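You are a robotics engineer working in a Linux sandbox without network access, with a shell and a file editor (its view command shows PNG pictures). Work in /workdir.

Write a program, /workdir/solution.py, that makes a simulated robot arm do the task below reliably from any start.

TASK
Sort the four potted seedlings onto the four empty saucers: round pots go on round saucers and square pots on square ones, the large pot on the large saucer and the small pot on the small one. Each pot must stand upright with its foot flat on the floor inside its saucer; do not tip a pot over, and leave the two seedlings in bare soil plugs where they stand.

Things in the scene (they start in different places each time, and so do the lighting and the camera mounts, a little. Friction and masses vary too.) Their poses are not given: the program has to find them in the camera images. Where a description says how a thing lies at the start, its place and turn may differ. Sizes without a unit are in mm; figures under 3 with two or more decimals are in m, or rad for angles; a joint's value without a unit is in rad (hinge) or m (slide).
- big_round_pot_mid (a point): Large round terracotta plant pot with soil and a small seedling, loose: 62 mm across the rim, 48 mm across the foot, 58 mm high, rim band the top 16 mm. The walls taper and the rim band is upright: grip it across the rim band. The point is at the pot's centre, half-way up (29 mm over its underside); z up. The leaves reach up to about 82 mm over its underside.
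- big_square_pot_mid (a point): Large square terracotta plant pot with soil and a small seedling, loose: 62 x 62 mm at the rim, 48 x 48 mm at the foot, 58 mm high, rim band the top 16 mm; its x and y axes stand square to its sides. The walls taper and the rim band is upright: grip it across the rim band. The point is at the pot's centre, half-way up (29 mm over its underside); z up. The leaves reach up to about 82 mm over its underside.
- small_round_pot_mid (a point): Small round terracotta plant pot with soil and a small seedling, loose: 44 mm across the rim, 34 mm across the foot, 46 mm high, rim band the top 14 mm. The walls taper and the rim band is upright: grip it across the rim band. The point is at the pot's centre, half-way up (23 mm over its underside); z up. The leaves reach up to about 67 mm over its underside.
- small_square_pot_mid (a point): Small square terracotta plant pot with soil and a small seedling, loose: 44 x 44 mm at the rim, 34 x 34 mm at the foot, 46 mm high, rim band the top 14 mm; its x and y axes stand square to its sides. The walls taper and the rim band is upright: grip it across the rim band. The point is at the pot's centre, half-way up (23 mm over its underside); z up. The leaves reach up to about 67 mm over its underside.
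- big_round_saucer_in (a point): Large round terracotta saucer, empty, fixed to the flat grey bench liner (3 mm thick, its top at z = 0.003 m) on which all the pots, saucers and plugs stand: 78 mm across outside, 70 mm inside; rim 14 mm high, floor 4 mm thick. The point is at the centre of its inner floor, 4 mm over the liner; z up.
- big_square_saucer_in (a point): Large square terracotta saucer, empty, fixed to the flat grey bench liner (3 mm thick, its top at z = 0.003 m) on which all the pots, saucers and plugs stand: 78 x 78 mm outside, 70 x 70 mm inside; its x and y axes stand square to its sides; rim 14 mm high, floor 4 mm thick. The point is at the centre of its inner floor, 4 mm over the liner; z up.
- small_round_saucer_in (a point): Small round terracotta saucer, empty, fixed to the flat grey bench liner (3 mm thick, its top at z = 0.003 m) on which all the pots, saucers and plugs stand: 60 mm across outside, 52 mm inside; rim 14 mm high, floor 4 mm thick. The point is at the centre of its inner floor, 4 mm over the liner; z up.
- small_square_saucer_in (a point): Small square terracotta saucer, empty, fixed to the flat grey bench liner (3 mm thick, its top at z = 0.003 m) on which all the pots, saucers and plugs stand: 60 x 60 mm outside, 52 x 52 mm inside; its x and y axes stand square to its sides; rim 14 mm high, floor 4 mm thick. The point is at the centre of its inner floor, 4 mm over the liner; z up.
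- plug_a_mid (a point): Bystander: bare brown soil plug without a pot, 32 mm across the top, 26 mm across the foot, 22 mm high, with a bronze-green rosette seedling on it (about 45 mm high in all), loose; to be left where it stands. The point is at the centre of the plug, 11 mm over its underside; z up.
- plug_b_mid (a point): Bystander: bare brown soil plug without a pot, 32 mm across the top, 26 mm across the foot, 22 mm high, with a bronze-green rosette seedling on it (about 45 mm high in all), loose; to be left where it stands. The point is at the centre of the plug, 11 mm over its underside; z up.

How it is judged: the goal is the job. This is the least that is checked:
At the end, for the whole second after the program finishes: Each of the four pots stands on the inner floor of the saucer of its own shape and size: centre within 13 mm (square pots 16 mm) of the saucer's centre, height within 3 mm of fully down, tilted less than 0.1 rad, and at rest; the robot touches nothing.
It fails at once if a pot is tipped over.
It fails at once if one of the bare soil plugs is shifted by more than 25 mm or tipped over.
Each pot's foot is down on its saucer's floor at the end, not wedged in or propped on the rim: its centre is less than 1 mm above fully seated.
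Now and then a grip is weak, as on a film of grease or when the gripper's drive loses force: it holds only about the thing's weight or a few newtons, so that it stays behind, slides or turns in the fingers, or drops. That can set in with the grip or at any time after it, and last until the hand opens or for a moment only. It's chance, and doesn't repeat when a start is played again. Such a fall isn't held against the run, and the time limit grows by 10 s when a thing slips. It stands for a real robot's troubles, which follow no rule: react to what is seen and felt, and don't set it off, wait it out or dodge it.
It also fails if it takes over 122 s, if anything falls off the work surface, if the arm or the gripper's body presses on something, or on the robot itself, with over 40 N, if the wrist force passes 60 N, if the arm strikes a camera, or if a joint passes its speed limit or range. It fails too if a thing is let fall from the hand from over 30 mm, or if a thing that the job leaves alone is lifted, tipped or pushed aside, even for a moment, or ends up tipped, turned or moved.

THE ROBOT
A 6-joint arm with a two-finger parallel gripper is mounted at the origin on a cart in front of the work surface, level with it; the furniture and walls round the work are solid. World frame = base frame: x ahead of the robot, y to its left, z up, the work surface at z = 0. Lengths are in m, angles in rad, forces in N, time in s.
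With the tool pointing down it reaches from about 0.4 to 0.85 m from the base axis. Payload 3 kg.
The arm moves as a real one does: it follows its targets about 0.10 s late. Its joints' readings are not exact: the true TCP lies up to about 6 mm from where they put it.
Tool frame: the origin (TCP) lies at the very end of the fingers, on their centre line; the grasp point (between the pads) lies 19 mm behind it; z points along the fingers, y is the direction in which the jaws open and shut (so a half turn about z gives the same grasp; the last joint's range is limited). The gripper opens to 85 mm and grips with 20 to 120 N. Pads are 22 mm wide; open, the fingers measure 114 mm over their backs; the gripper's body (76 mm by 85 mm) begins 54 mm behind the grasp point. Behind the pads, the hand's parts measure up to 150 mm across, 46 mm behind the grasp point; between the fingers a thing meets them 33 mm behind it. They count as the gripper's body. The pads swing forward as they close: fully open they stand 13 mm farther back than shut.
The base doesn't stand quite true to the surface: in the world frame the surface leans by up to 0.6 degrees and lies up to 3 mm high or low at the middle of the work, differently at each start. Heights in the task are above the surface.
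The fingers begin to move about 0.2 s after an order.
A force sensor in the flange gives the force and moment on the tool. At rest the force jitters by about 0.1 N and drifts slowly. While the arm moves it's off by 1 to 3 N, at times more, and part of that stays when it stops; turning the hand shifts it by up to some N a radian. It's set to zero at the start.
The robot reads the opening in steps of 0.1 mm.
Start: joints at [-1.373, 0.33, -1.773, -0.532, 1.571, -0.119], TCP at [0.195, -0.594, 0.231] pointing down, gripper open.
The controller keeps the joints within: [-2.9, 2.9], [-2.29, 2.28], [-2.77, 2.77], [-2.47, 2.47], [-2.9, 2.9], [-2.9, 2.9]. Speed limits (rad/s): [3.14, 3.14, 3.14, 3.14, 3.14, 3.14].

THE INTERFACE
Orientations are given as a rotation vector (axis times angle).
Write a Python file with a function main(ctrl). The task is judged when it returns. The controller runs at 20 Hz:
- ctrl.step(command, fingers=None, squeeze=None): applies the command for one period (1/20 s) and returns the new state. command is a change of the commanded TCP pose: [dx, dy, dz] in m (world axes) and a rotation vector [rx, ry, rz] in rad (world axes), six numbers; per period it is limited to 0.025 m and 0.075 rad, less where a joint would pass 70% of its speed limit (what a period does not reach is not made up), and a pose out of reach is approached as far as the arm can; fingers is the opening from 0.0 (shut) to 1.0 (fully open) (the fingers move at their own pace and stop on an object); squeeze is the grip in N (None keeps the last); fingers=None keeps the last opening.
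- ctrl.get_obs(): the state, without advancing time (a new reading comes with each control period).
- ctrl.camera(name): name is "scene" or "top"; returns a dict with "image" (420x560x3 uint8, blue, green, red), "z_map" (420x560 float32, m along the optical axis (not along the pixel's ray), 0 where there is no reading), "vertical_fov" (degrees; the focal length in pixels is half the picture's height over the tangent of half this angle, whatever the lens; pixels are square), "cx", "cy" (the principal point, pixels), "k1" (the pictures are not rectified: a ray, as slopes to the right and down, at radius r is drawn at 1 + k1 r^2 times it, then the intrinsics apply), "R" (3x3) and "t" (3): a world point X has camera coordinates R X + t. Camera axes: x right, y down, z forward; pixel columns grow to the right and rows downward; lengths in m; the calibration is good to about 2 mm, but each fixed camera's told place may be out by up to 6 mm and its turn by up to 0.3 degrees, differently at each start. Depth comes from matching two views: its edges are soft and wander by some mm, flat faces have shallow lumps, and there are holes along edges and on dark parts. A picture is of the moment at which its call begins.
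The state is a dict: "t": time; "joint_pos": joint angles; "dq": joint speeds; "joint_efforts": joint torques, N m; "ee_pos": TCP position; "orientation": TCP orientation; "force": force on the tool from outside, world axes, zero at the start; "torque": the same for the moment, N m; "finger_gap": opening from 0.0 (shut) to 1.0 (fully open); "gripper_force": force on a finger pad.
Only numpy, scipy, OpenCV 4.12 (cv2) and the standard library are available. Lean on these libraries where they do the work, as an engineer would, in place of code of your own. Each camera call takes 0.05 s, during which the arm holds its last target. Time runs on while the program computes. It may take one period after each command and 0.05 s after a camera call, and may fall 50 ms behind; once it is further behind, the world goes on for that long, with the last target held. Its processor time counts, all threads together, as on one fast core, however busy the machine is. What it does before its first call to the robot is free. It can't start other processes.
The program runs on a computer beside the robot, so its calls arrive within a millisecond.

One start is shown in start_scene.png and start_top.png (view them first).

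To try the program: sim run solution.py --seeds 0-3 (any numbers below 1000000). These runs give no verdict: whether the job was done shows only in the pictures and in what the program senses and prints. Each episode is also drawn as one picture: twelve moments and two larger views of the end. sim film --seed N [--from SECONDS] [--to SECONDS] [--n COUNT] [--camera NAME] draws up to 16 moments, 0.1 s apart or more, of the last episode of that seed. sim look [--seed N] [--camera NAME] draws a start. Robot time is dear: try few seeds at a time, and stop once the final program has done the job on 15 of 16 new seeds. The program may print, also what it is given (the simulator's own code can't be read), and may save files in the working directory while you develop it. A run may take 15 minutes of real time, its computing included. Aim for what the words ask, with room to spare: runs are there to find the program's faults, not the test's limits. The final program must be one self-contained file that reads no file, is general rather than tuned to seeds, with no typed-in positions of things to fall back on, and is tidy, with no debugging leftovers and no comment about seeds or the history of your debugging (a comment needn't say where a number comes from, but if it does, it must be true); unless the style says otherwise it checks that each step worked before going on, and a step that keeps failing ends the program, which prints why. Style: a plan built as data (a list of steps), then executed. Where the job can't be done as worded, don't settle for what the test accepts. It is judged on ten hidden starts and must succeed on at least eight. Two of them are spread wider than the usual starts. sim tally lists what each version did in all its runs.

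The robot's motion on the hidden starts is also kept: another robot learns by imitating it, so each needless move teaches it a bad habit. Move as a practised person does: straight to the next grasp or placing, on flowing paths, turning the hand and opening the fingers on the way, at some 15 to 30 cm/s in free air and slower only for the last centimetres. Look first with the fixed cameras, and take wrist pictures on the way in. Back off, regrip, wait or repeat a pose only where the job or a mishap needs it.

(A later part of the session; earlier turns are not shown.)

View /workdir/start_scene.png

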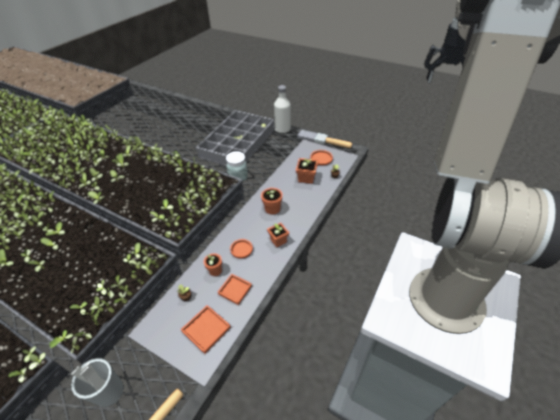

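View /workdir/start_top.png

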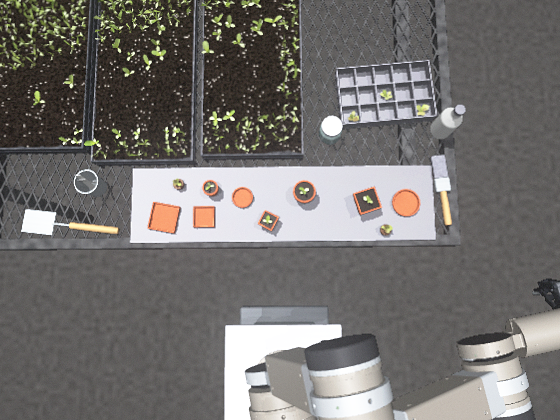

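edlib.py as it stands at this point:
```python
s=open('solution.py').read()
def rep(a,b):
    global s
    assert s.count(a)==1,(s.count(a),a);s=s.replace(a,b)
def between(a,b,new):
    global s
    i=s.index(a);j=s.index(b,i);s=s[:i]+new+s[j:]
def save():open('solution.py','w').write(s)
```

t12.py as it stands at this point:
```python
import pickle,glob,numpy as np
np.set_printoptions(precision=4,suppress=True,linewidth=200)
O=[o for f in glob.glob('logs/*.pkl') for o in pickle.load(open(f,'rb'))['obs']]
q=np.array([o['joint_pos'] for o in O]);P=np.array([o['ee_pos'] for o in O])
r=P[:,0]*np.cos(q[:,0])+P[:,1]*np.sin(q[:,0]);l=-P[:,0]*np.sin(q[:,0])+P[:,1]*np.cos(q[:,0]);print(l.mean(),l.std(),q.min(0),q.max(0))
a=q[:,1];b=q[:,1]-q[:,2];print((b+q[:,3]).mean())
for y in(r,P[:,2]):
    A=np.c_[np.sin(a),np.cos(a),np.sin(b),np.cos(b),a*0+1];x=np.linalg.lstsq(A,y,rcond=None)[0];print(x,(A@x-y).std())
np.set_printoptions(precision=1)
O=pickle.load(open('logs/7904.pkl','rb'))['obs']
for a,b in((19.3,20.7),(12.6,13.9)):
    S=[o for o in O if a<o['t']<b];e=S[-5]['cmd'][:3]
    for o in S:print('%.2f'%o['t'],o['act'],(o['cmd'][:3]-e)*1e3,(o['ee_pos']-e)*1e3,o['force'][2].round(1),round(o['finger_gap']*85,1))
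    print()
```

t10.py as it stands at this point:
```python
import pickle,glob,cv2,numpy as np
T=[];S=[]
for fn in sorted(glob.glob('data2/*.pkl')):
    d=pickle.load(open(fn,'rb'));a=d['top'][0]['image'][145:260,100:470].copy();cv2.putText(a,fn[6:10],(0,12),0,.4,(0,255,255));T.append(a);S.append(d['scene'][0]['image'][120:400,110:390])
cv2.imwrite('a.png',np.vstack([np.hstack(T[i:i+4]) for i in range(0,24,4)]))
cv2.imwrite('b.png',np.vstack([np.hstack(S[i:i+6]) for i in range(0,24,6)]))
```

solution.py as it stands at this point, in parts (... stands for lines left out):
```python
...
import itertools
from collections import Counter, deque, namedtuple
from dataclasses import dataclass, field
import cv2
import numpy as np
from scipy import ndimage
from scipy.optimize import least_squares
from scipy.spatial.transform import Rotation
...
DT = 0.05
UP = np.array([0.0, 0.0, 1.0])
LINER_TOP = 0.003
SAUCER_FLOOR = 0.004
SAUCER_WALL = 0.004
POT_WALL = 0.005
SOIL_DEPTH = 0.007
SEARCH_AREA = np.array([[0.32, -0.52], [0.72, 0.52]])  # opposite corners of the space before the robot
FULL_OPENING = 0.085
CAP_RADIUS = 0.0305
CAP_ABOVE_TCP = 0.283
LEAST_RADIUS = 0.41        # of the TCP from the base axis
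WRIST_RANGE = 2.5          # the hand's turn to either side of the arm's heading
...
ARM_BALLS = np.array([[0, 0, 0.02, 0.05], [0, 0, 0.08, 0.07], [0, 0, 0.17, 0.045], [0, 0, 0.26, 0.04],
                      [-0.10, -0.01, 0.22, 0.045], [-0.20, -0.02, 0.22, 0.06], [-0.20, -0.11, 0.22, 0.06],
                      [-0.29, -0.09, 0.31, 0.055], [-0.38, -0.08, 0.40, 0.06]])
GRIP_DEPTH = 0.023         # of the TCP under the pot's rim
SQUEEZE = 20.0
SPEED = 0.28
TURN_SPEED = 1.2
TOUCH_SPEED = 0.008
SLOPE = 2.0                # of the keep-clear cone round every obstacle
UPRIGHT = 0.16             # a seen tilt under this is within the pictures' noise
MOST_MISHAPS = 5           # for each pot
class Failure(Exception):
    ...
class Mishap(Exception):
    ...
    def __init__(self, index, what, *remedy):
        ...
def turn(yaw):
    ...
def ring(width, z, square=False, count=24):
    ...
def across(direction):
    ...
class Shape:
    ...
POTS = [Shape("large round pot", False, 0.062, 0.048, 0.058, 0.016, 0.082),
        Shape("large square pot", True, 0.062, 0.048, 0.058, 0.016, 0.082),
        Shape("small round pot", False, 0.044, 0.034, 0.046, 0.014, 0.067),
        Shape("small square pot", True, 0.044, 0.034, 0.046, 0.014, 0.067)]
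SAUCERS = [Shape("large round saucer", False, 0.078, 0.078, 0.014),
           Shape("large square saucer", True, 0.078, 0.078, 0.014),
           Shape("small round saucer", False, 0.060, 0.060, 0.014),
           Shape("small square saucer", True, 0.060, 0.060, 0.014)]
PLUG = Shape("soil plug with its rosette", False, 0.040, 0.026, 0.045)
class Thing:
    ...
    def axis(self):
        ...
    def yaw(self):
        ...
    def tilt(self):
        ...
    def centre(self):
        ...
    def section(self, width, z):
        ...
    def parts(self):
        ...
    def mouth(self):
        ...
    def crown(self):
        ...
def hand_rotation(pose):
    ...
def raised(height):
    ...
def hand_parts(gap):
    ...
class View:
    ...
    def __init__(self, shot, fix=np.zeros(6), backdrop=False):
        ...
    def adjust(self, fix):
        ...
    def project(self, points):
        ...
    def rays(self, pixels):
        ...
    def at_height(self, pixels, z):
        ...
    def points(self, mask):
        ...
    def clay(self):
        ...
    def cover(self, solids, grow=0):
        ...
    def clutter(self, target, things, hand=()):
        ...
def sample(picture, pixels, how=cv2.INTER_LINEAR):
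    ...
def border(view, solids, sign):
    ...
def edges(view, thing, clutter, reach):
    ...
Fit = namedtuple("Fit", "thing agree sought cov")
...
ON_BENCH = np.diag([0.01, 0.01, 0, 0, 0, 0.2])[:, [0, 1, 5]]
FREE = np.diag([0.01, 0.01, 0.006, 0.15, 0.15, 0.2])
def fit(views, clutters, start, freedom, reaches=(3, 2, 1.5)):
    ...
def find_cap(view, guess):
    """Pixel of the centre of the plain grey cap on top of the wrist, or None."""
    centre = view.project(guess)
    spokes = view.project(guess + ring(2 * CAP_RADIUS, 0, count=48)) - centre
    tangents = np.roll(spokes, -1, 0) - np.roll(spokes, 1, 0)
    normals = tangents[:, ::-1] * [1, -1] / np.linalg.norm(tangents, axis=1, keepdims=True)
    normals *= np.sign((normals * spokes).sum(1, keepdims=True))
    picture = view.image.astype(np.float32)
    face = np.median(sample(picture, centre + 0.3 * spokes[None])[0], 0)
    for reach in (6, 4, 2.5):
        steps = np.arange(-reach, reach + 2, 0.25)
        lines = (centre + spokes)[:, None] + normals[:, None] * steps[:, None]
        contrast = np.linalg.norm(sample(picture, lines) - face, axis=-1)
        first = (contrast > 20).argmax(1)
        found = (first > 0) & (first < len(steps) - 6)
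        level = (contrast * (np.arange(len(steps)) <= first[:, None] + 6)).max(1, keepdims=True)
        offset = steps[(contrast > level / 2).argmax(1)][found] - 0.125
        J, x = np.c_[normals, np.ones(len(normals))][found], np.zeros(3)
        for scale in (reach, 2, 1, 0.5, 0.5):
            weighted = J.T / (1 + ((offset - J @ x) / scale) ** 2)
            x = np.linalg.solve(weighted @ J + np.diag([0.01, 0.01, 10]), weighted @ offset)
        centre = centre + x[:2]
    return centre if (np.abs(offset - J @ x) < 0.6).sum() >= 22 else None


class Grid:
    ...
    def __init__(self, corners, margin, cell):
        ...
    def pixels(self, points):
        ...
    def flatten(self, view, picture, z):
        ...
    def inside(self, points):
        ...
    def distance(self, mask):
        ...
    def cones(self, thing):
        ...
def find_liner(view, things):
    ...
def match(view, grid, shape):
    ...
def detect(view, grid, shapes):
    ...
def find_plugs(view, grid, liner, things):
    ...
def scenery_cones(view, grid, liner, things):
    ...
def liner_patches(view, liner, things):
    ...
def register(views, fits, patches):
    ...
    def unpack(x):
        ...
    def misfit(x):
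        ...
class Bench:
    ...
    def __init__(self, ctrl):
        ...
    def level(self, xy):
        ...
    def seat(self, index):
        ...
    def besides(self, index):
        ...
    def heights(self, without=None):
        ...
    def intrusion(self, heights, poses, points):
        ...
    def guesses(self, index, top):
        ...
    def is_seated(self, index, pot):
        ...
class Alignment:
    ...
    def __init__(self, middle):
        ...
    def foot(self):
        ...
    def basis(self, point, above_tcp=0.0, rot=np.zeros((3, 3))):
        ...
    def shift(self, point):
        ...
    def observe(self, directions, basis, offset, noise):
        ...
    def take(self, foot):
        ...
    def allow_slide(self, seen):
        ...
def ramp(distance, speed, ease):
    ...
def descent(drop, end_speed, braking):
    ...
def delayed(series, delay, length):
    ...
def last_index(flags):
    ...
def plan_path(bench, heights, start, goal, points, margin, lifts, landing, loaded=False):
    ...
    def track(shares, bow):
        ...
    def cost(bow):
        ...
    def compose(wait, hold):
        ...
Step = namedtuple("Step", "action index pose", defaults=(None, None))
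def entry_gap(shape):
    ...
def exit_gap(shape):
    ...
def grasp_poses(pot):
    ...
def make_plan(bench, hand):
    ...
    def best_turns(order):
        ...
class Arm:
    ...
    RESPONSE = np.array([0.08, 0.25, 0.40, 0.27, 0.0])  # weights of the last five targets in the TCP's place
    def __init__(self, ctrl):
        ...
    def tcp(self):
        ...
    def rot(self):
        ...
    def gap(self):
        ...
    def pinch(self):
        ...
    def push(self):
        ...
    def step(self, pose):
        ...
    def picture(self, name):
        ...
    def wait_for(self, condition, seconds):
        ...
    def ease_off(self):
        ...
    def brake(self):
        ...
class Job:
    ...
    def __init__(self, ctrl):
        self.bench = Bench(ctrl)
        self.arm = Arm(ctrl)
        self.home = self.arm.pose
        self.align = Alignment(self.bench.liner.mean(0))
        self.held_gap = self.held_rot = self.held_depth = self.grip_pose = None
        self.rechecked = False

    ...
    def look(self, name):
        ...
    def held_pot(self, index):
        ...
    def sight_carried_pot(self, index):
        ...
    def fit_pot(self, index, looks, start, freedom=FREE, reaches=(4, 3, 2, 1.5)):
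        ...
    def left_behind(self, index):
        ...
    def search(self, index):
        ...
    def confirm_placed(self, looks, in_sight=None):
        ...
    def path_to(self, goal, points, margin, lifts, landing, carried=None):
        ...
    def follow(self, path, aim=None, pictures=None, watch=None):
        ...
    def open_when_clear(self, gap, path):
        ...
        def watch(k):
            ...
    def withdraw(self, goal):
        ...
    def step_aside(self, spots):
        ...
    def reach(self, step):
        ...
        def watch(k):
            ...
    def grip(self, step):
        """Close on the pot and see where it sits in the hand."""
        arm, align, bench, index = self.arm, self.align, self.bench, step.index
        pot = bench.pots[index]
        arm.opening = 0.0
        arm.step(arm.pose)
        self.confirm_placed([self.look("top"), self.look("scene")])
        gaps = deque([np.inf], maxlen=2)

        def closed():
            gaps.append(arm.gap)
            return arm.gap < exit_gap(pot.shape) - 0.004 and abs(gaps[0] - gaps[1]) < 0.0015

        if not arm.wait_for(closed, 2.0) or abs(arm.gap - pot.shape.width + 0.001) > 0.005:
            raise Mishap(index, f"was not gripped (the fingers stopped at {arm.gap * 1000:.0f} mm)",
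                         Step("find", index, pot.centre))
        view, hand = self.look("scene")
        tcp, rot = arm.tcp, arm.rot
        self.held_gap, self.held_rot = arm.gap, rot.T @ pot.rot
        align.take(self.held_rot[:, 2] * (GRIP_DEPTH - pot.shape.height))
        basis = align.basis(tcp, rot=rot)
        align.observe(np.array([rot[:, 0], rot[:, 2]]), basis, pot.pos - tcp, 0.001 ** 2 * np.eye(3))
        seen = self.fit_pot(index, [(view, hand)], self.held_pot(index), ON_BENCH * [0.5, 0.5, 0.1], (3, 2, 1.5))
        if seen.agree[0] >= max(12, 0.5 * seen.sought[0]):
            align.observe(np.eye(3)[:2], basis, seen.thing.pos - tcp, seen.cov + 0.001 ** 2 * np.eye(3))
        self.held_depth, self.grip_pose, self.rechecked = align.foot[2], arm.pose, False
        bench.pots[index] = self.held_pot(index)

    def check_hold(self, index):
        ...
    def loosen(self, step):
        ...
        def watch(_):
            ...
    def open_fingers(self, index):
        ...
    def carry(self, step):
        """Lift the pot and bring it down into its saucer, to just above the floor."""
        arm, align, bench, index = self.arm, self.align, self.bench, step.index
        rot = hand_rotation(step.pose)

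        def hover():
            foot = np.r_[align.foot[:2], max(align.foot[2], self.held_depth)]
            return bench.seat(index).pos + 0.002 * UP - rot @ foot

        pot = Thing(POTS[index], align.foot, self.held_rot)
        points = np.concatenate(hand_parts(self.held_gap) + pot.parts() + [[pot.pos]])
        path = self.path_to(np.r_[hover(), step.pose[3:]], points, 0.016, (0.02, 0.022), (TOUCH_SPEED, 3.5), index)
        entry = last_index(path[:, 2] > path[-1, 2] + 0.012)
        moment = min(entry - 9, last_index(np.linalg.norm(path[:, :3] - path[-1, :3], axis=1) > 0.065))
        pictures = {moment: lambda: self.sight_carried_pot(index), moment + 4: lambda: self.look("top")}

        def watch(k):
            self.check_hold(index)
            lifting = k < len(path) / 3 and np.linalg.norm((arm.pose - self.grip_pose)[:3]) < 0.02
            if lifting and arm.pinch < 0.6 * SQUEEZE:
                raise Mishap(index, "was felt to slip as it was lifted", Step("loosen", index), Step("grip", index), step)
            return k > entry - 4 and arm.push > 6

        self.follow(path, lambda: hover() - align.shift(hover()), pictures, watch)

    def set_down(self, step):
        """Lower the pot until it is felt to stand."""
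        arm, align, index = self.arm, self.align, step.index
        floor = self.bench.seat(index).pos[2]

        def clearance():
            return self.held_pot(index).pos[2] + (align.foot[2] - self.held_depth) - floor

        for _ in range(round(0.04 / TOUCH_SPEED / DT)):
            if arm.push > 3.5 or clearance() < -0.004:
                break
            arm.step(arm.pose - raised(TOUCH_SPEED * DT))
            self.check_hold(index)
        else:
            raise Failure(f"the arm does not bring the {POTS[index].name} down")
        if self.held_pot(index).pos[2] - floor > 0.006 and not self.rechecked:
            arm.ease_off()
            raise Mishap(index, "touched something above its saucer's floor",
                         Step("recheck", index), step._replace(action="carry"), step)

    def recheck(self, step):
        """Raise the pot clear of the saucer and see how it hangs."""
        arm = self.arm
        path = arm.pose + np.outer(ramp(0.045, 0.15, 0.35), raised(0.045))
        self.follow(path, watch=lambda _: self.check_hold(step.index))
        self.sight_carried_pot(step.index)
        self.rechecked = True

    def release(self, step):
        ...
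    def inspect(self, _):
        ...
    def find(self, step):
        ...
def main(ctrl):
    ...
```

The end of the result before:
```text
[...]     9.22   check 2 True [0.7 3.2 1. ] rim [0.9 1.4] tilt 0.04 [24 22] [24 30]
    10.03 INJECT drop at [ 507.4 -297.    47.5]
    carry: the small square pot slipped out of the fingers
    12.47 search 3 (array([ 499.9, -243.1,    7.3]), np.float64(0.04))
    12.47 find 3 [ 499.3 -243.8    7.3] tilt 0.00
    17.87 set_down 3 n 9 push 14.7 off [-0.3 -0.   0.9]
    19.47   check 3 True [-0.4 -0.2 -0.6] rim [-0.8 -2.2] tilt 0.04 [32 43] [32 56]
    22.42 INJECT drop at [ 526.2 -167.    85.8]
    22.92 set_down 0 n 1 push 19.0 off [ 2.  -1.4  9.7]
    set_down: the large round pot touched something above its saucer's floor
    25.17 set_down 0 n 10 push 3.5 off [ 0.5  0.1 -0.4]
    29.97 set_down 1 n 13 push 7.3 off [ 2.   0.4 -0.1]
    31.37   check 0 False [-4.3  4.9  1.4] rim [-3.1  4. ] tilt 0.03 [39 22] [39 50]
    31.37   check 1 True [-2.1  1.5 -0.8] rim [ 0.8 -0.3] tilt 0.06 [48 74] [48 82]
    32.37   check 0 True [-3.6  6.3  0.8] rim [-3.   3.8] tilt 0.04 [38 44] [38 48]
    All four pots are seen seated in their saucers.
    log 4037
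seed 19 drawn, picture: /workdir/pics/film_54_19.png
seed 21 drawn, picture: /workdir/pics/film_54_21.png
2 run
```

```bash
cd /workdir; cat > ed8.py <<'E'
from edlib import *
rep("self.grip_pose, self.rechecked = align.foot[2], arm.pose, False","self.grip_pose, self.early_touch = align.foot[2], arm.pose, 0.0")
rep("        self.rechecked = False\n","        self.early_touch = 0.0  # how far above the saucer's floor this grip's first set-down was stopped\n")
rep("        self.rechecked = True\n","")
rep("> 0.006 and not self.rechecked:\n","> 0.006 and not self.early_touch:\n            self.early_touch = clearance()\n")
rep("max(align.foot[2], self.held_depth)]","max(align.foot[2], self.held_depth + self.early_touch)]")
rep('''        path = self.path_to(np.r_[hover(), step.pose[3:]], points, 0.016, (0.02, 0.022), (TOUCH_SPEED, 3.5), index)''',
'''        lifts = (0 if self.early_touch else 0.02, 0.022)
        path = self.path_to(np.r_[hover(), step.pose[3:]], points, 0.016, lifts, (TOUCH_SPEED, 3.5), index)''')
rep("(contrast > 20)","(contrast > THR)")
save()
E
python3 ed8.py; cat > t13.py <<'E'
import solution as S
from solution import *
import pickle,glob
R={}
for f in glob.glob('logs/*.pkl'):
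    L=pickle.load(open(f,'rb'))
    for n,o,d,a in L['pics'][2:]:
        d=dict(d,z_map=np.zeros((420,560),'f4'));v=View(d,*L['fixes'][n]);rot=Rotation.from_rotvec(o['orientation']).as_matrix()
        if rot[2,2]>-.995:continue
        c=o['ee_pos']-rot[:,2]*CAP_ABOVE_TCP
        for thr in(20,15,11,8):
            S.THR=thr;px=find_cap(v,c);R.setdefault((n,thr),{}).setdefault(f,[]).append(None if px is None else np.r_[c[1],(px-v.project(c))*np.linalg.norm(c-v.eye)/v.f*1e3])
for k,D in R.items():
    res=[];n=0;m=[]
    for l in D.values():
        n+=len(l);a=np.array([x for x in l if x is not None])
        if len(a)>3:A=np.c_[a[:,0],np.ones(len(a))];res+=list(a[:,1:]-A@np.linalg.lstsq(A,a[:,1:],rcond=None)[0]);m.append(a[:,1:].mean(0))
    print(k,len(res),n,np.std(res,0).round(2),np.abs(res).max(0).round(1),np.mean(m,0).round(1))
E
python3 t13.py
```

```text
('scene', 20) 201 253 [0.9  0.66] [3.4 2.4] [-1.7 -0.6]
('scene', 15) 225 253 [0.91 0.69] [3.  2.8] [-1.8 -0.8]
('scene', 11) 234 253 [0.93 0.72] [2.8 2.8] [-1.8 -1. ]
('scene', 8) 240 253 [0.98 0.74] [3.8 2.8] [-1.8 -1.2]
('top', 20) 186 190 [0.92 0.58] [4.  2.2] [-1.7 -1.2]
('top', 15) 186 190 [0.92 0.54] [4.2 1.9] [-1.7 -1.2]
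('top', 11) 185 190 [0.87 0.51] [4.4 1.8] [-1.7 -1.1]
('top', 8) 183 190 [0.84 0.48] [4.5 1.7] [-1.7 -1.1]
```

```bash
cd /workdir; sed -i 's/(contrast > THR)/(contrast > 12)/' solution.py; cat > t14.py <<'E'
from solution import *
import pickle,glob
np.set_printoptions(precision=0,suppress=True,linewidth=200)
class C:
    def __init__(s,d):s.d=d
    def camera(s,n):return s.d[n][0]
    def get_obs(s):return s.d['obs']
for fn in sorted(glob.glob('data2/*.pkl')):
    j=Job(C(pickle.load(open(fn,'rb'))));b=j.bench;r=[];y=[]
    for s in make_plan(b,j.arm.pose):
        if s.action in('reach','carry'):
            g=(entry_gap if s.action=='reach' else exit_gap)(POTS[s.index])
            r.append(b.intrusion(b.heights(s.index),s.pose[None],np.concatenate(hand_parts(g)))[0]);y.append(s.pose[3])
            if s.action=='carry':b.pots[s.index]=b.seat(s.index)
    print(fn[6:10],len(b.plugs),np.array(r)*1e3,np.degrees(y))
E
python3 t14.py; awk 'length>125{print FILENAME":"NR": "length}' solution.py; python3 -m pyflakes solution.py; sed -n 1,75p solution.py; sed -n '/^class Bench/,/^class Job/p' solution.py
```

```text
0498 2 [-45. -35. -33. -18. -29. -35. -17. -18.] [-60. -48. -36. -36. -37. -71. -49. -11.]
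0571 2 [-27. -11. -24. -35. -46. -35. -24. -18.] [-60. -48. -48. -48. -49. -88. -49. -72.]
0915 2 [ -3. -18. -48. -35. -47. -35. -30. -13.] [-52. -79. -72. -72. -78. -94. -72. -72.]
0920 2 [-25. -18. -51. -35. -11. -35. -32. -18.] [ -74.  -97. -104.  -72.  -60.  -60.  -60.  -60.]
1022 2 [-21. -19. -48. -35. -23. -35. -31. -18.] [-72. -60. -60. -60. -52. -73. -95. -83.]
1125 2 [-32. -18. -31. -35. -18. -18. -50. -35.] [-73. -98. -60. -48. -24. -24. -24. -73.]
1398 2 [-30. -18. -28. -18. -48. -35. -39. -35.] [-110. -100.  -72.  -60.  -60.  -48.  -43.   14.]
2504 2 [-31. -18. -16. -18. -50. -35. -49. -35.] [-60. -60. -59. -23. -12. -72. -72. -72.]
2579 2 [-29. -18. -51. -35. -38. -35. -32. -18.] [-60. -36. -13. -14. -48. -60. -79. -68.]
2641 2 [-27. -18. -49. -35. -31. -18. -29. -35.] [ -72.  -72.  -67.  -73. -112.  -78.  -60.  -60.]
3629 2 [-51. -36. -38. -35. -26. -18. -33. -18.] [-60. -48. -35. -12. -36. -48. -69. -70.]
4037 2 [-35. -18. -35. -18. -52. -35. -52. -35.] [-60. -60. -19. -14. -24. -24. -25.   5.]
4135 2 [-22. -35. -30. -18. -16. -35. -30. -18.] [ -96. -109.  -72.  -60.  -60.  -60.  -76.  -85.]
4751 2 [-49. -35. -31. -11. -39. -35. -31. -18.] [-60. -36. -36. -24. -40. -88. -88. -85.]
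5645 2 [-50. -35. -14. -18. -50. -35. -33. -18.] [-45. -95. -60. -60. -60. -36. -17. -13.]
6307 2 [-44. -35. -24. -18. -19. -18. -49. -35.] [-48. -24.  23. -18. -24. -24. -17. -69.]
7351 2 [-30. -18. -30. -19. -26. -35. -30. -35.] [ -53. -101.  -96.  -96.  -96.  -85.  -60.  -60.]
7408 2 [-29. -18. -49. -35. -49. -35.   0. -16.] [-106.  -94. -112.  -89.  -60.  -48.  -36.  -36.]
7904 2 [-47. -35. -30. -17. -15. -18. -48. -35.] [ -72.  -72.  -72.  -72.  -85.  -96. -115.  -99.]
8144 2 [-30. -18. -50. -35. -48. -35. -25. -18.] [-60. -48. -48. -48. -42. -86. -40. -82.]
8447 2 [-32. -18. -51. -33. -25. -35. -32. -18.] [-72. -72. -70. -86. -84. -84. -97. -88.]
8621 2 [-12. -18. -31. -18. -47. -32. -11. -35.] [-24. -48. -51. -79. -60. -60. -62. -19.]
8660 2 [-47. -20. -31. -18. -31. -18. -21. -35.] [-72. -72. -83. -69. -60. -36. -35.  -9.]
9387 2 [-48. -16.  -9. -31. -29. -18. -30. -18.] [-45. -12. -36. -36. -47. -95. -84. -84.]
solution.py:893: 126
"""Sort four potted seedlings onto their saucers.

The two fixed cameras find the things by their silhouettes.  On the way the program sights the cap on
top of the wrist and the pot in the hand, which ties the arm's readings to what the cameras see.
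The plan is a list of steps; a step that goes wrong raises Mishap, which brings the steps to mend it.
"""
import itertools
from collections import Counter, deque, namedtuple
from dataclasses import dataclass, field

import cv2
import numpy as np
from scipy import ndimage
from scipy.optimize import least_squares
from scipy.spatial.transform import Rotation

cv2.setNumThreads(1)

DT = 0.05
UP = np.array([0.0, 0.0, 1.0])
LINER_TOP = 0.003
SAUCER_FLOOR = 0.004
SAUCER_WALL = 0.004
POT_WALL = 0.005
SOIL_DEPTH = 0.007
SEARCH_AREA = np.array([[0.32, -0.52], [0.72, 0.52]])  # opposite corners of the space before the robot

FULL_OPENING = 0.085
CAP_RADIUS = 0.0305
CAP_ABOVE_TCP = 0.283
LEAST_RADIUS = 0.41        # of the TCP from the base axis
WRIST_RANGE = 2.5          # the hand's turn to either side of the arm's heading
# Balls that enclose the hand, the wrist and the forearm: outward, leftward and up from the TCP, and radius.
ARM_BALLS = np.array([[0, 0, 0.02, 0.05], [0, 0, 0.08, 0.07], [0, 0, 0.17, 0.045], [0, 0, 0.26, 0.04],
                      [-0.10, -0.01, 0.22, 0.045], [-0.20, -0.02, 0.22, 0.06], [-0.20, -0.11, 0.22, 0.06],
                      [-0.29, -0.09, 0.31, 0.055], [-0.38, -0.08, 0.40, 0.06]])

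GRIP_DEPTH = 0.023         # of the TCP under the pot's rim
SQUEEZE = 20.0
SPEED = 0.28
TURN_SPEED = 1.2
TOUCH_SPEED = 0.008
SLOPE = 2.0                # of the keep-clear cone round every obstacle
UPRIGHT = 0.16             # a seen tilt under this is within the pictures' noise
MOST_MISHAPS = 5           # for each pot


class Failure(Exception):
    """The job cannot go on; the message says why."""


class Mishap(Exception):
    """A step went wrong with one pot; `remedy` lists the steps to take next."""

    def __init__(self, index, what, *remedy):
        super().__init__(f"the {POTS[index].name} {what}")
        self.index, self.remedy = index, list(remedy)


def turn(yaw):
    c, s = np.cos(yaw), np.sin(yaw)
    return np.array([[c, -s, 0.0], [s, c, 0.0], [0.0, 0.0, 1.0]])


def ring(width, z, square=False, count=24):
    count, radius = (4, width / np.sqrt(2)) if square else (count, width / 2)
    a = (np.arange(count) + 0.5) * 2 * np.pi / count
    return np.c_[radius * np.cos(a), radius * np.sin(a), np.full(count, z)]


def across(direction):
    """Two unit vectors (rows) square to a direction."""
    return np.linalg.svd(direction[None])[2][1:]


class Bench:
    """The things on the bench, in the cameras' common frame."""

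    def __init__(self, ctrl):
        top, scene = views = [View(ctrl.camera(name)) for name in ("top", "scene")]
        search = Grid(SEARCH_AREA, 0, 0.0025)
        things = detect(top, search, POTS + SAUCERS)
        self.liner = find_liner(top, things)
        fits = []
        for view, reaches in ((top, (3, 2, 1.5)), (scene, (6, 4, 2, 1.5))):
            fits.append([fit([view], [view.clutter(t, [o for o in things if o is not t])], t, ON_BENCH, reaches)
                         for t in things])
        fixes, self.plane, feet = register(views, fits, [liner_patches(v, self.liner, things) for v in views])
        things = [Thing(f.thing.shape, foot, f.thing.rot) for f, foot in zip(fits[0], feet)]
        solids = [part for thing in things for part in thing.parts()]
        self.cameras = {name: (fix, ndimage.binary_dilation(view.clay() & ~view.cover(solids, 2), iterations=2))
                        for name, view, fix in zip(("top", "scene"), views, fixes)}
        self.eyes = np.array([top.eye, scene.eye])
        self.pots, self.saucers = things[:4], things[4:]
        self.plugs = find_plugs(top, search, self.liner, things)
        self.grid = Grid(self.liner, 0.2, 0.004)
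        self.inset = self.grid.distance(~self.grid.inside(self.liner))
        self.fixed = np.max([scenery_cones(top, self.grid, self.liner, things)]
                            + [self.grid.cones(t) for t in self.saucers + self.plugs], 0)
        self.placed, self.confirmed = set(), set()

    def level(self, xy):
        return xy[:2] @ self.plane[:2] + self.plane[2]

    def seat(self, index):
        """A pot as it should stand in its saucer."""
        saucer = self.saucers[index]
        return Thing(POTS[index], saucer.pos + SAUCER_FLOOR * UP, saucer.rot)

    def besides(self, index):
        return self.saucers + self.plugs + self.pots[:index] + self.pots[index + 1:]

    def heights(self, without=None):
        return np.max([self.fixed] + [self.grid.cones(p) for k, p in enumerate(self.pots) if k != without], 0)

    def intrusion(self, heights, poses, points):
        """For each hand pose, how far tool-frame points reach under the keep-clear heights."""
        world = points @ np.array([hand_rotation(p).T for p in poses]) + poses[:, None, :3]
        return (sample(heights, self.grid.pixels(world)) - world[..., 2]).max(1)

    def guesses(self, index, top):
        """Poses, standing and lying, that a lost pot may have where the top camera sees an unexplained mound."""
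        shape, grid = POTS[index], self.grid
        points = top.points(top.cover([self.liner], 15))
        known = sample(self.heights(index), grid.pixels(points[None]))[0]
        points = points[(points[:, 2] > np.maximum(known + 0.008, 0.025)) & (points[:, 2] < 0.1)]
        cells = np.clip(np.round((points[:, :2] - grid.origin) / grid.cell).astype(int), 0, np.array(grid.shape) - 1)
        mound = np.zeros(grid.shape, np.float32)
        mound[tuple(cells.T)] = 1
        mound = cv2.GaussianBlur(mound, (0, 0), 0.35 * shape.width / grid.cell)
        xy = grid.xy[np.unravel_index(mound.argmax(), grid.shape)]
        lean = np.pi / 2 - np.arctan2(shape.width - shape.foot, 2 * (shape.height - shape.band))
        turns = [turn(yaw) for yaw in np.radians(np.arange(0, 90, 15) if shape.square else [0])]
        turns += [turn(yaw) @ Rotation.from_euler("y", lean).as_matrix() for yaw in np.radians(np.arange(0, 360, 22.5))]
        for rot in turns:
            pot = Thing(shape, np.r_[xy - rot[:2, 2] * shape.height / 2, 0], rot)
            pot.pos[2] = self.level(xy) + SAUCER_FLOOR / 2 - np.concatenate(pot.parts())[:, 2].min()
            yield pot

    def is_seated(self, index, pot):
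        """Whether a pot stands upright on its saucer's floor, clear of the rim."""
        seat, saucer = self.seat(index), SAUCERS[index]
        waist = pot.section(pot.shape.foot + 0.0025, saucer.height - SAUCER_FLOOR)
        spread = np.linalg.norm(((waist - seat.pos) @ seat.rot)[:, :2], np.inf if saucer.square else 2, axis=1).max()
        return spread < saucer.width / 2 - SAUCER_WALL - 0.001 and pot.tilt < UPRIGHT and pot.pos[2] - seat.pos[2] < 0.0045


class Alignment:
    """Kalman estimate of where the cameras see what the arm reports, and of the held pot's foot.

    The state is a shift (3), a turn (3), a stretch along the bench, a lean of the tool axis (2) and
    the foot's place in the tool frame (3).
    """

    def __init__(self, middle):
        self.middle = middle
        self.x = np.zeros(12)
        self.cov = np.diag(np.array([0.005] * 3 + [0.004] * 3 + [0.003] + [0.005] * 2 + [0.0] * 3) ** 2)

    @property
    def foot(self):
        return self.x[9:]

    def basis(self, point, above_tcp=0.0, rot=np.zeros((3, 3))):
        arm = point - self.middle
        return np.c_[np.eye(3), np.cross(np.eye(3), arm).T, [0, arm[1], 0], above_tcp * np.eye(3)[:, :2], rot]

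    def shift(self, point):
        return self.basis(point) @ self.x

    def observe(self, directions, basis, offset, noise):
        """Take in that a point is seen `offset` from its reported place, as far as the directions go."""
        H = directions @ basis
        surprise = directions @ offset - H @ self.x
        inverse = np.linalg.inv(H @ self.cov @ H.T + directions @ noise @ directions.T)
        if surprise @ inverse @ surprise < 25:
            gain = self.cov @ H.T @ inverse
            self.x, self.cov = self.x + gain @ surprise, self.cov - gain @ H @ self.cov

    def take(self, foot):
        """A new grip: the jaws centre the pot, but only across the pads."""
        self.x[9:] = foot
        self.cov[9:], self.cov[:, 9:] = 0, 0
        self.cov[9:, 9:] = np.diag([0.005, 0.0008, 0.005]) ** 2

    def allow_slide(self, seen):
        """Loosen the foot's place, the more the farther it is seen from where it was expected."""
        self.cov[9:, 9:] += np.diag([0.0015, 0.0003, 0.0015 if seen < 0.0035 else 0.008]) ** 2


# ---------------------------------------------------------------- paths

def ramp(distance, speed, ease):
    """Shares of a move done at each period, easing in and out over about `ease` seconds."""
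    cruise = np.ones(max(1, int(np.ceil(distance / speed / DT))))
    rate = np.convolve(cruise, np.hanning(round(ease / DT) + 2)[1:-1])
    return np.cumsum(rate) / rate.sum()


def descent(drop, end_speed, braking):
    """Height still to go at each period of a descent that slows in proportion to it."""
    left, speed = [drop], 0.0
    while left[-1] > 0:
        speed = min(0.22, speed + 0.7 * DT, end_speed + braking * left[-1])
        left.append(max(left[-1] - speed * DT, 0.0))
    return np.array(left)


def delayed(series, delay, length):
    return series[np.clip(np.arange(length) - delay, 0, len(series) - 1)]


def last_index(flags):
    return np.flatnonzero(flags).max(initial=0)


def plan_path(bench, heights, start, goal, points, margin, lifts, landing, loaded=False):
    """Hand poses, one for each period: a rise, a traverse and a descent that flow into each other.

    The tool-frame `points` stay `margin` over the keep-clear heights.  The path leaves and arrives
    upright over the two heights in `lifts`; `landing` is the descent's end speed and braking.
    It may bow to a side to stay low, within reach and, when loaded, over the liner.
    """
    chord = goal - start
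    length = np.linalg.norm(chord[:2])
    swing = abs(chord[3]) + np.linalg.norm(chord[4:])
    side = np.r_[-chord[1], chord[0], 0, 0, 0, 0] / max(length, 1e-6)
    least = min(LEAST_RADIUS, np.hypot(*start[:2]), np.hypot(*goal[:2]))

    def track(shares, bow):
        poses = start + np.outer(shares, chord) + np.outer(4 * shares * (1 - shares), bow * side)
        poses[:, 2] = 0
        funnel = 12 * (length + 0.03 * swing) * np.array([shares, 1 - shares])
        ends, upright = np.array([[start[2]], [goal[2]]]), np.array(lifts)[:, None]
        lifted = (ends + upright) * ((funnel < 0.3) & (upright > 0))
        floor = np.maximum(bench.intrusion(heights, poses, points) + margin, lifted.max(0))
        return poses, np.minimum(floor, (ends + funnel).min(0))

    def cost(bow):
        poses, floor = track(np.linspace(0, 1, 30), bow)
        total = np.linalg.norm(np.diff(poses[:, :2], axis=0), axis=1).sum() + (2.5 if loaded else 1.0) * floor.max()
        total += 20 * max(0, least - np.hypot(*poses[:, :2].T).min())
        if loaded:
            inset = sample(bench.inset, bench.grid.pixels(poses[None]))[0]
            total += 20 * max(0, min(0.045, inset[0], inset[-1]) - inset.min())
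        return total + 0.1 * abs(bow)

    bow = min((b for b in (0, 0.025, -0.025, 0.05, -0.05, 0.08, -0.08, 0.13, -0.13) if abs(b) <= 0.25 * length), key=cost)
    span = max(np.hypot(length, 3.3 * bow), swing * SPEED / TURN_SPEED)
    shares = np.r_[0, ramp(span, SPEED, 0.55 if span > 0.03 else 0.3)]
    poses, floor = track(shares, bow)
    apex = max(floor[1:].max() + 0.004, goal[2] + lifts[1])
    poses[:, 2] = max(start[2] - apex, 0) * (1 - shares)
    climb = max(apex - start[2], 0)
    rise = climb * (np.r_[0, ramp(climb, 0.22, 0.35)] - 1)
    fall = descent(apex - goal[2], *landing) - (apex - goal[2])
    count = len(rise) + len(shares) + len(fall)

    def compose(wait, hold):
        path = delayed(poses, wait, count)
        path[:, 2] += apex + delayed(rise, 0, count) + delayed(fall, hold, count)
        return path, (path[:, 2] >= delayed(floor, wait, count) - 5e-4).all()

    wait = next((w for w in range(len(rise)) if compose(w, count)[1]), len(rise))
    hold = next((h for h in range(len(rise) // 2, wait + len(shares)) if compose(wait, h)[1]), wait + len(shares))
    return compose(wait, hold)[0][1:max(wait + len(shares), hold + len(fall), len(rise))]


# ---------------------------------------------------------------- the plan

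# `index` says which pot; `pose` is the hand's pose at the pot or at its saucer, or the spot to search.
Step = namedtuple("Step", "action index pose", defaults=(None, None))


def entry_gap(shape):
    return min(FULL_OPENING, shape.width + 0.026)


def exit_gap(shape):
    return shape.width + 0.014


def grasp_poses(pot):
    """The hand poses from which a pot can be gripped across its rim band."""
    tcp = pot.pos + pot.axis * (pot.shape.height - GRIP_DEPTH)
    lean = np.cross(UP, pot.axis)[:2] / np.sinc(pot.tilt / np.pi)
    yaws = pot.yaw + np.arange(-4, 5) * np.pi / 2 if pot.shape.square else np.radians(np.arange(-180, 181, 12))
    yaws = yaws[np.abs(yaws - np.arctan2(tcp[1], tcp[0])) < WRIST_RANGE]
    return np.array([np.r_[tcp, yaw, lean] for yaw in yaws])


def make_plan(bench, hand):
    """The order of the pots and the hand's turns that give the least motion with room for the fingers."""
    todo = [k for k in range(len(POTS)) if k not in bench.placed]
    standing = {(k, False): bench.pots[k] for k in todo}
    standing.update({(k, True): bench.seat(k) if k in todo else bench.pots[k] for k in range(len(POTS))})
    cones = {site: bench.grid.cones(pot) for site, pot in standing.items()}
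    poses, crowding, blindness = {}, {}, {}
    for site in itertools.product(todo, (False, True)):
        pot = standing[site]
        points = hand_parts((exit_gap if site[1] else entry_gap)(pot.shape))
        points = np.concatenate(points + [ring(pot.shape.foot, pot.shape.height - GRIP_DEPTH - 0.025, count=8)])
        poses[site] = grasp_poses(pot)
        crowding[site] = {other: bench.intrusion(heights, poses[site], points)
                          for other, heights in {**cones, None: bench.fixed}.items()}
        sight = pot.pos - bench.eyes[1]
        blindness[site] = np.sin(poses[site][:, 3] - np.arctan2(sight[1], sight[0])) ** 2

    def best_turns(order):
        """Seconds of motion plus penalties, and the poses, of the best way through one order."""
        done, last, costs, trails = set(bench.placed), hand[None], np.zeros(1), [[]]
        for site in itertools.product(order, (False, True)):
            others = [None] + [(k, k in done) for k in range(len(POTS)) if k != site[0]]
            tight = np.maximum(np.max([crowding[site][o] for o in others], 0) + 0.010, 0) / 0.010
            change = poses[site][:, None] - last
            total = costs + np.linalg.norm(change[..., :2], axis=-1) / SPEED
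            total += 0.3 * np.abs(change[..., 3]) + 0.15 * change[..., 3] ** 2
            costs = total.min(1) + 0.5 * tight + tight ** 2 + 0.3 * blindness[site]
            trails = [trails[k] + [pose] for k, pose in zip(total.argmin(1), poses[site])]
            last = poses[site]
            if site[1]:
                done.add(site[0])
        return costs.min(), trails[costs.argmin()], order

    _, trail, order = min(map(best_turns, itertools.permutations(todo)), key=lambda way: way[0])
    plan = []
    for index, pick, place in zip(order, trail[::2], trail[1::2]):
        plan += [Step("reach", index, pick), Step("grip", index), Step("carry", index, place),
                 Step("set_down", index, place), Step("release", index)]
    return plan + [Step("inspect")]


# ---------------------------------------------------------------- the arm

class Arm:
    """Sends hand poses to the controller and keeps the latest readings."""

    RESPONSE = np.array([0.08, 0.25, 0.40, 0.27, 0.0])  # weights of the last five targets in the TCP's place

    def __init__(self, ctrl):
        self.ctrl, self.obs = ctrl, ctrl.get_obs()
        self.pose = np.r_[self.tcp, np.arctan2(self.rot[1, 0], self.rot[0, 0]), 0, 0]
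        self.sent = self.tcp, self.rot
        self.velocity, self.trim = np.zeros(6), np.zeros(3)
        self.opening = FULL_OPENING
        self.targets = deque([self.tcp] * 5, maxlen=5)
        self.forces = deque([self.obs["force"][2]] * 9, maxlen=9)

    @property
    def tcp(self):
        return np.array(self.obs["ee_pos"])

    @property
    def rot(self):
        return Rotation.from_rotvec(self.obs["orientation"]).as_matrix()

    @property
    def gap(self):
        return self.obs["finger_gap"] * FULL_OPENING

    @property
    def pinch(self):
        return self.obs["gripper_force"]

    @property
    def push(self):
        """The recent rise of the upward force on the hand."""
        return self.forces[-1] - np.median(list(self.forces)[:-2])

    def step(self, pose):
        change = pose - self.pose
        size = max(np.linalg.norm(change[:3]) / 0.024, (abs(change[3]) + np.linalg.norm(change[4:])) / 0.073, 1)
        self.velocity = change / size
        self.pose = self.pose + self.velocity
        pos, rot = self.pose[:3] + self.trim, hand_rotation(self.pose)
        command = np.r_[pos - self.sent[0], Rotation.from_matrix(rot @ self.sent[1].T).as_rotvec()]
        self.obs = self.ctrl.step(command, fingers=self.opening / FULL_OPENING, squeeze=SQUEEZE)
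        self.sent = pos, rot
        self.targets.append(self.pose[:3])
        self.forces.append(self.obs["force"][2])
        behind = self.RESPONSE @ self.targets - self.tcp
        if np.linalg.norm(behind) > 0.06:
            raise Failure("the arm does not follow its path")
        # Joint friction leaves the TCP some millimetres off its path; the trim steers it back.
        self.trim[:2] = np.clip(0.7 * self.trim[:2] + 0.35 * behind[:2], -0.006, 0.006)

    def picture(self, name):
        """Take a picture; the readings are those of its moment, and the arm holds its target for a period."""
        self.obs = self.ctrl.get_obs()
        self.targets.append(self.pose[:3])
        return self.ctrl.camera(name)

    def wait_for(self, condition, seconds):
        for _ in range(round(seconds / DT)):
            self.step(self.pose)
            if condition():
                return True
        return False

    def ease_off(self):
        """Take back the part of the target that has run ahead into a contact."""
        back = max(0, self.tcp[2] - self.pose[2] - 0.002) + np.clip(self.push, 0, 25) * 0.00007
        self.step(self.pose + raised(back))

    def brake(self):
        velocity = np.where(np.arange(6) == 2, np.maximum(self.velocity, 0), self.velocity)
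        for share in (0.8, 0.6, 0.4, 0.2):
            self.step(self.pose + share * velocity)


# ---------------------------------------------------------------- the steps

class Job:
```

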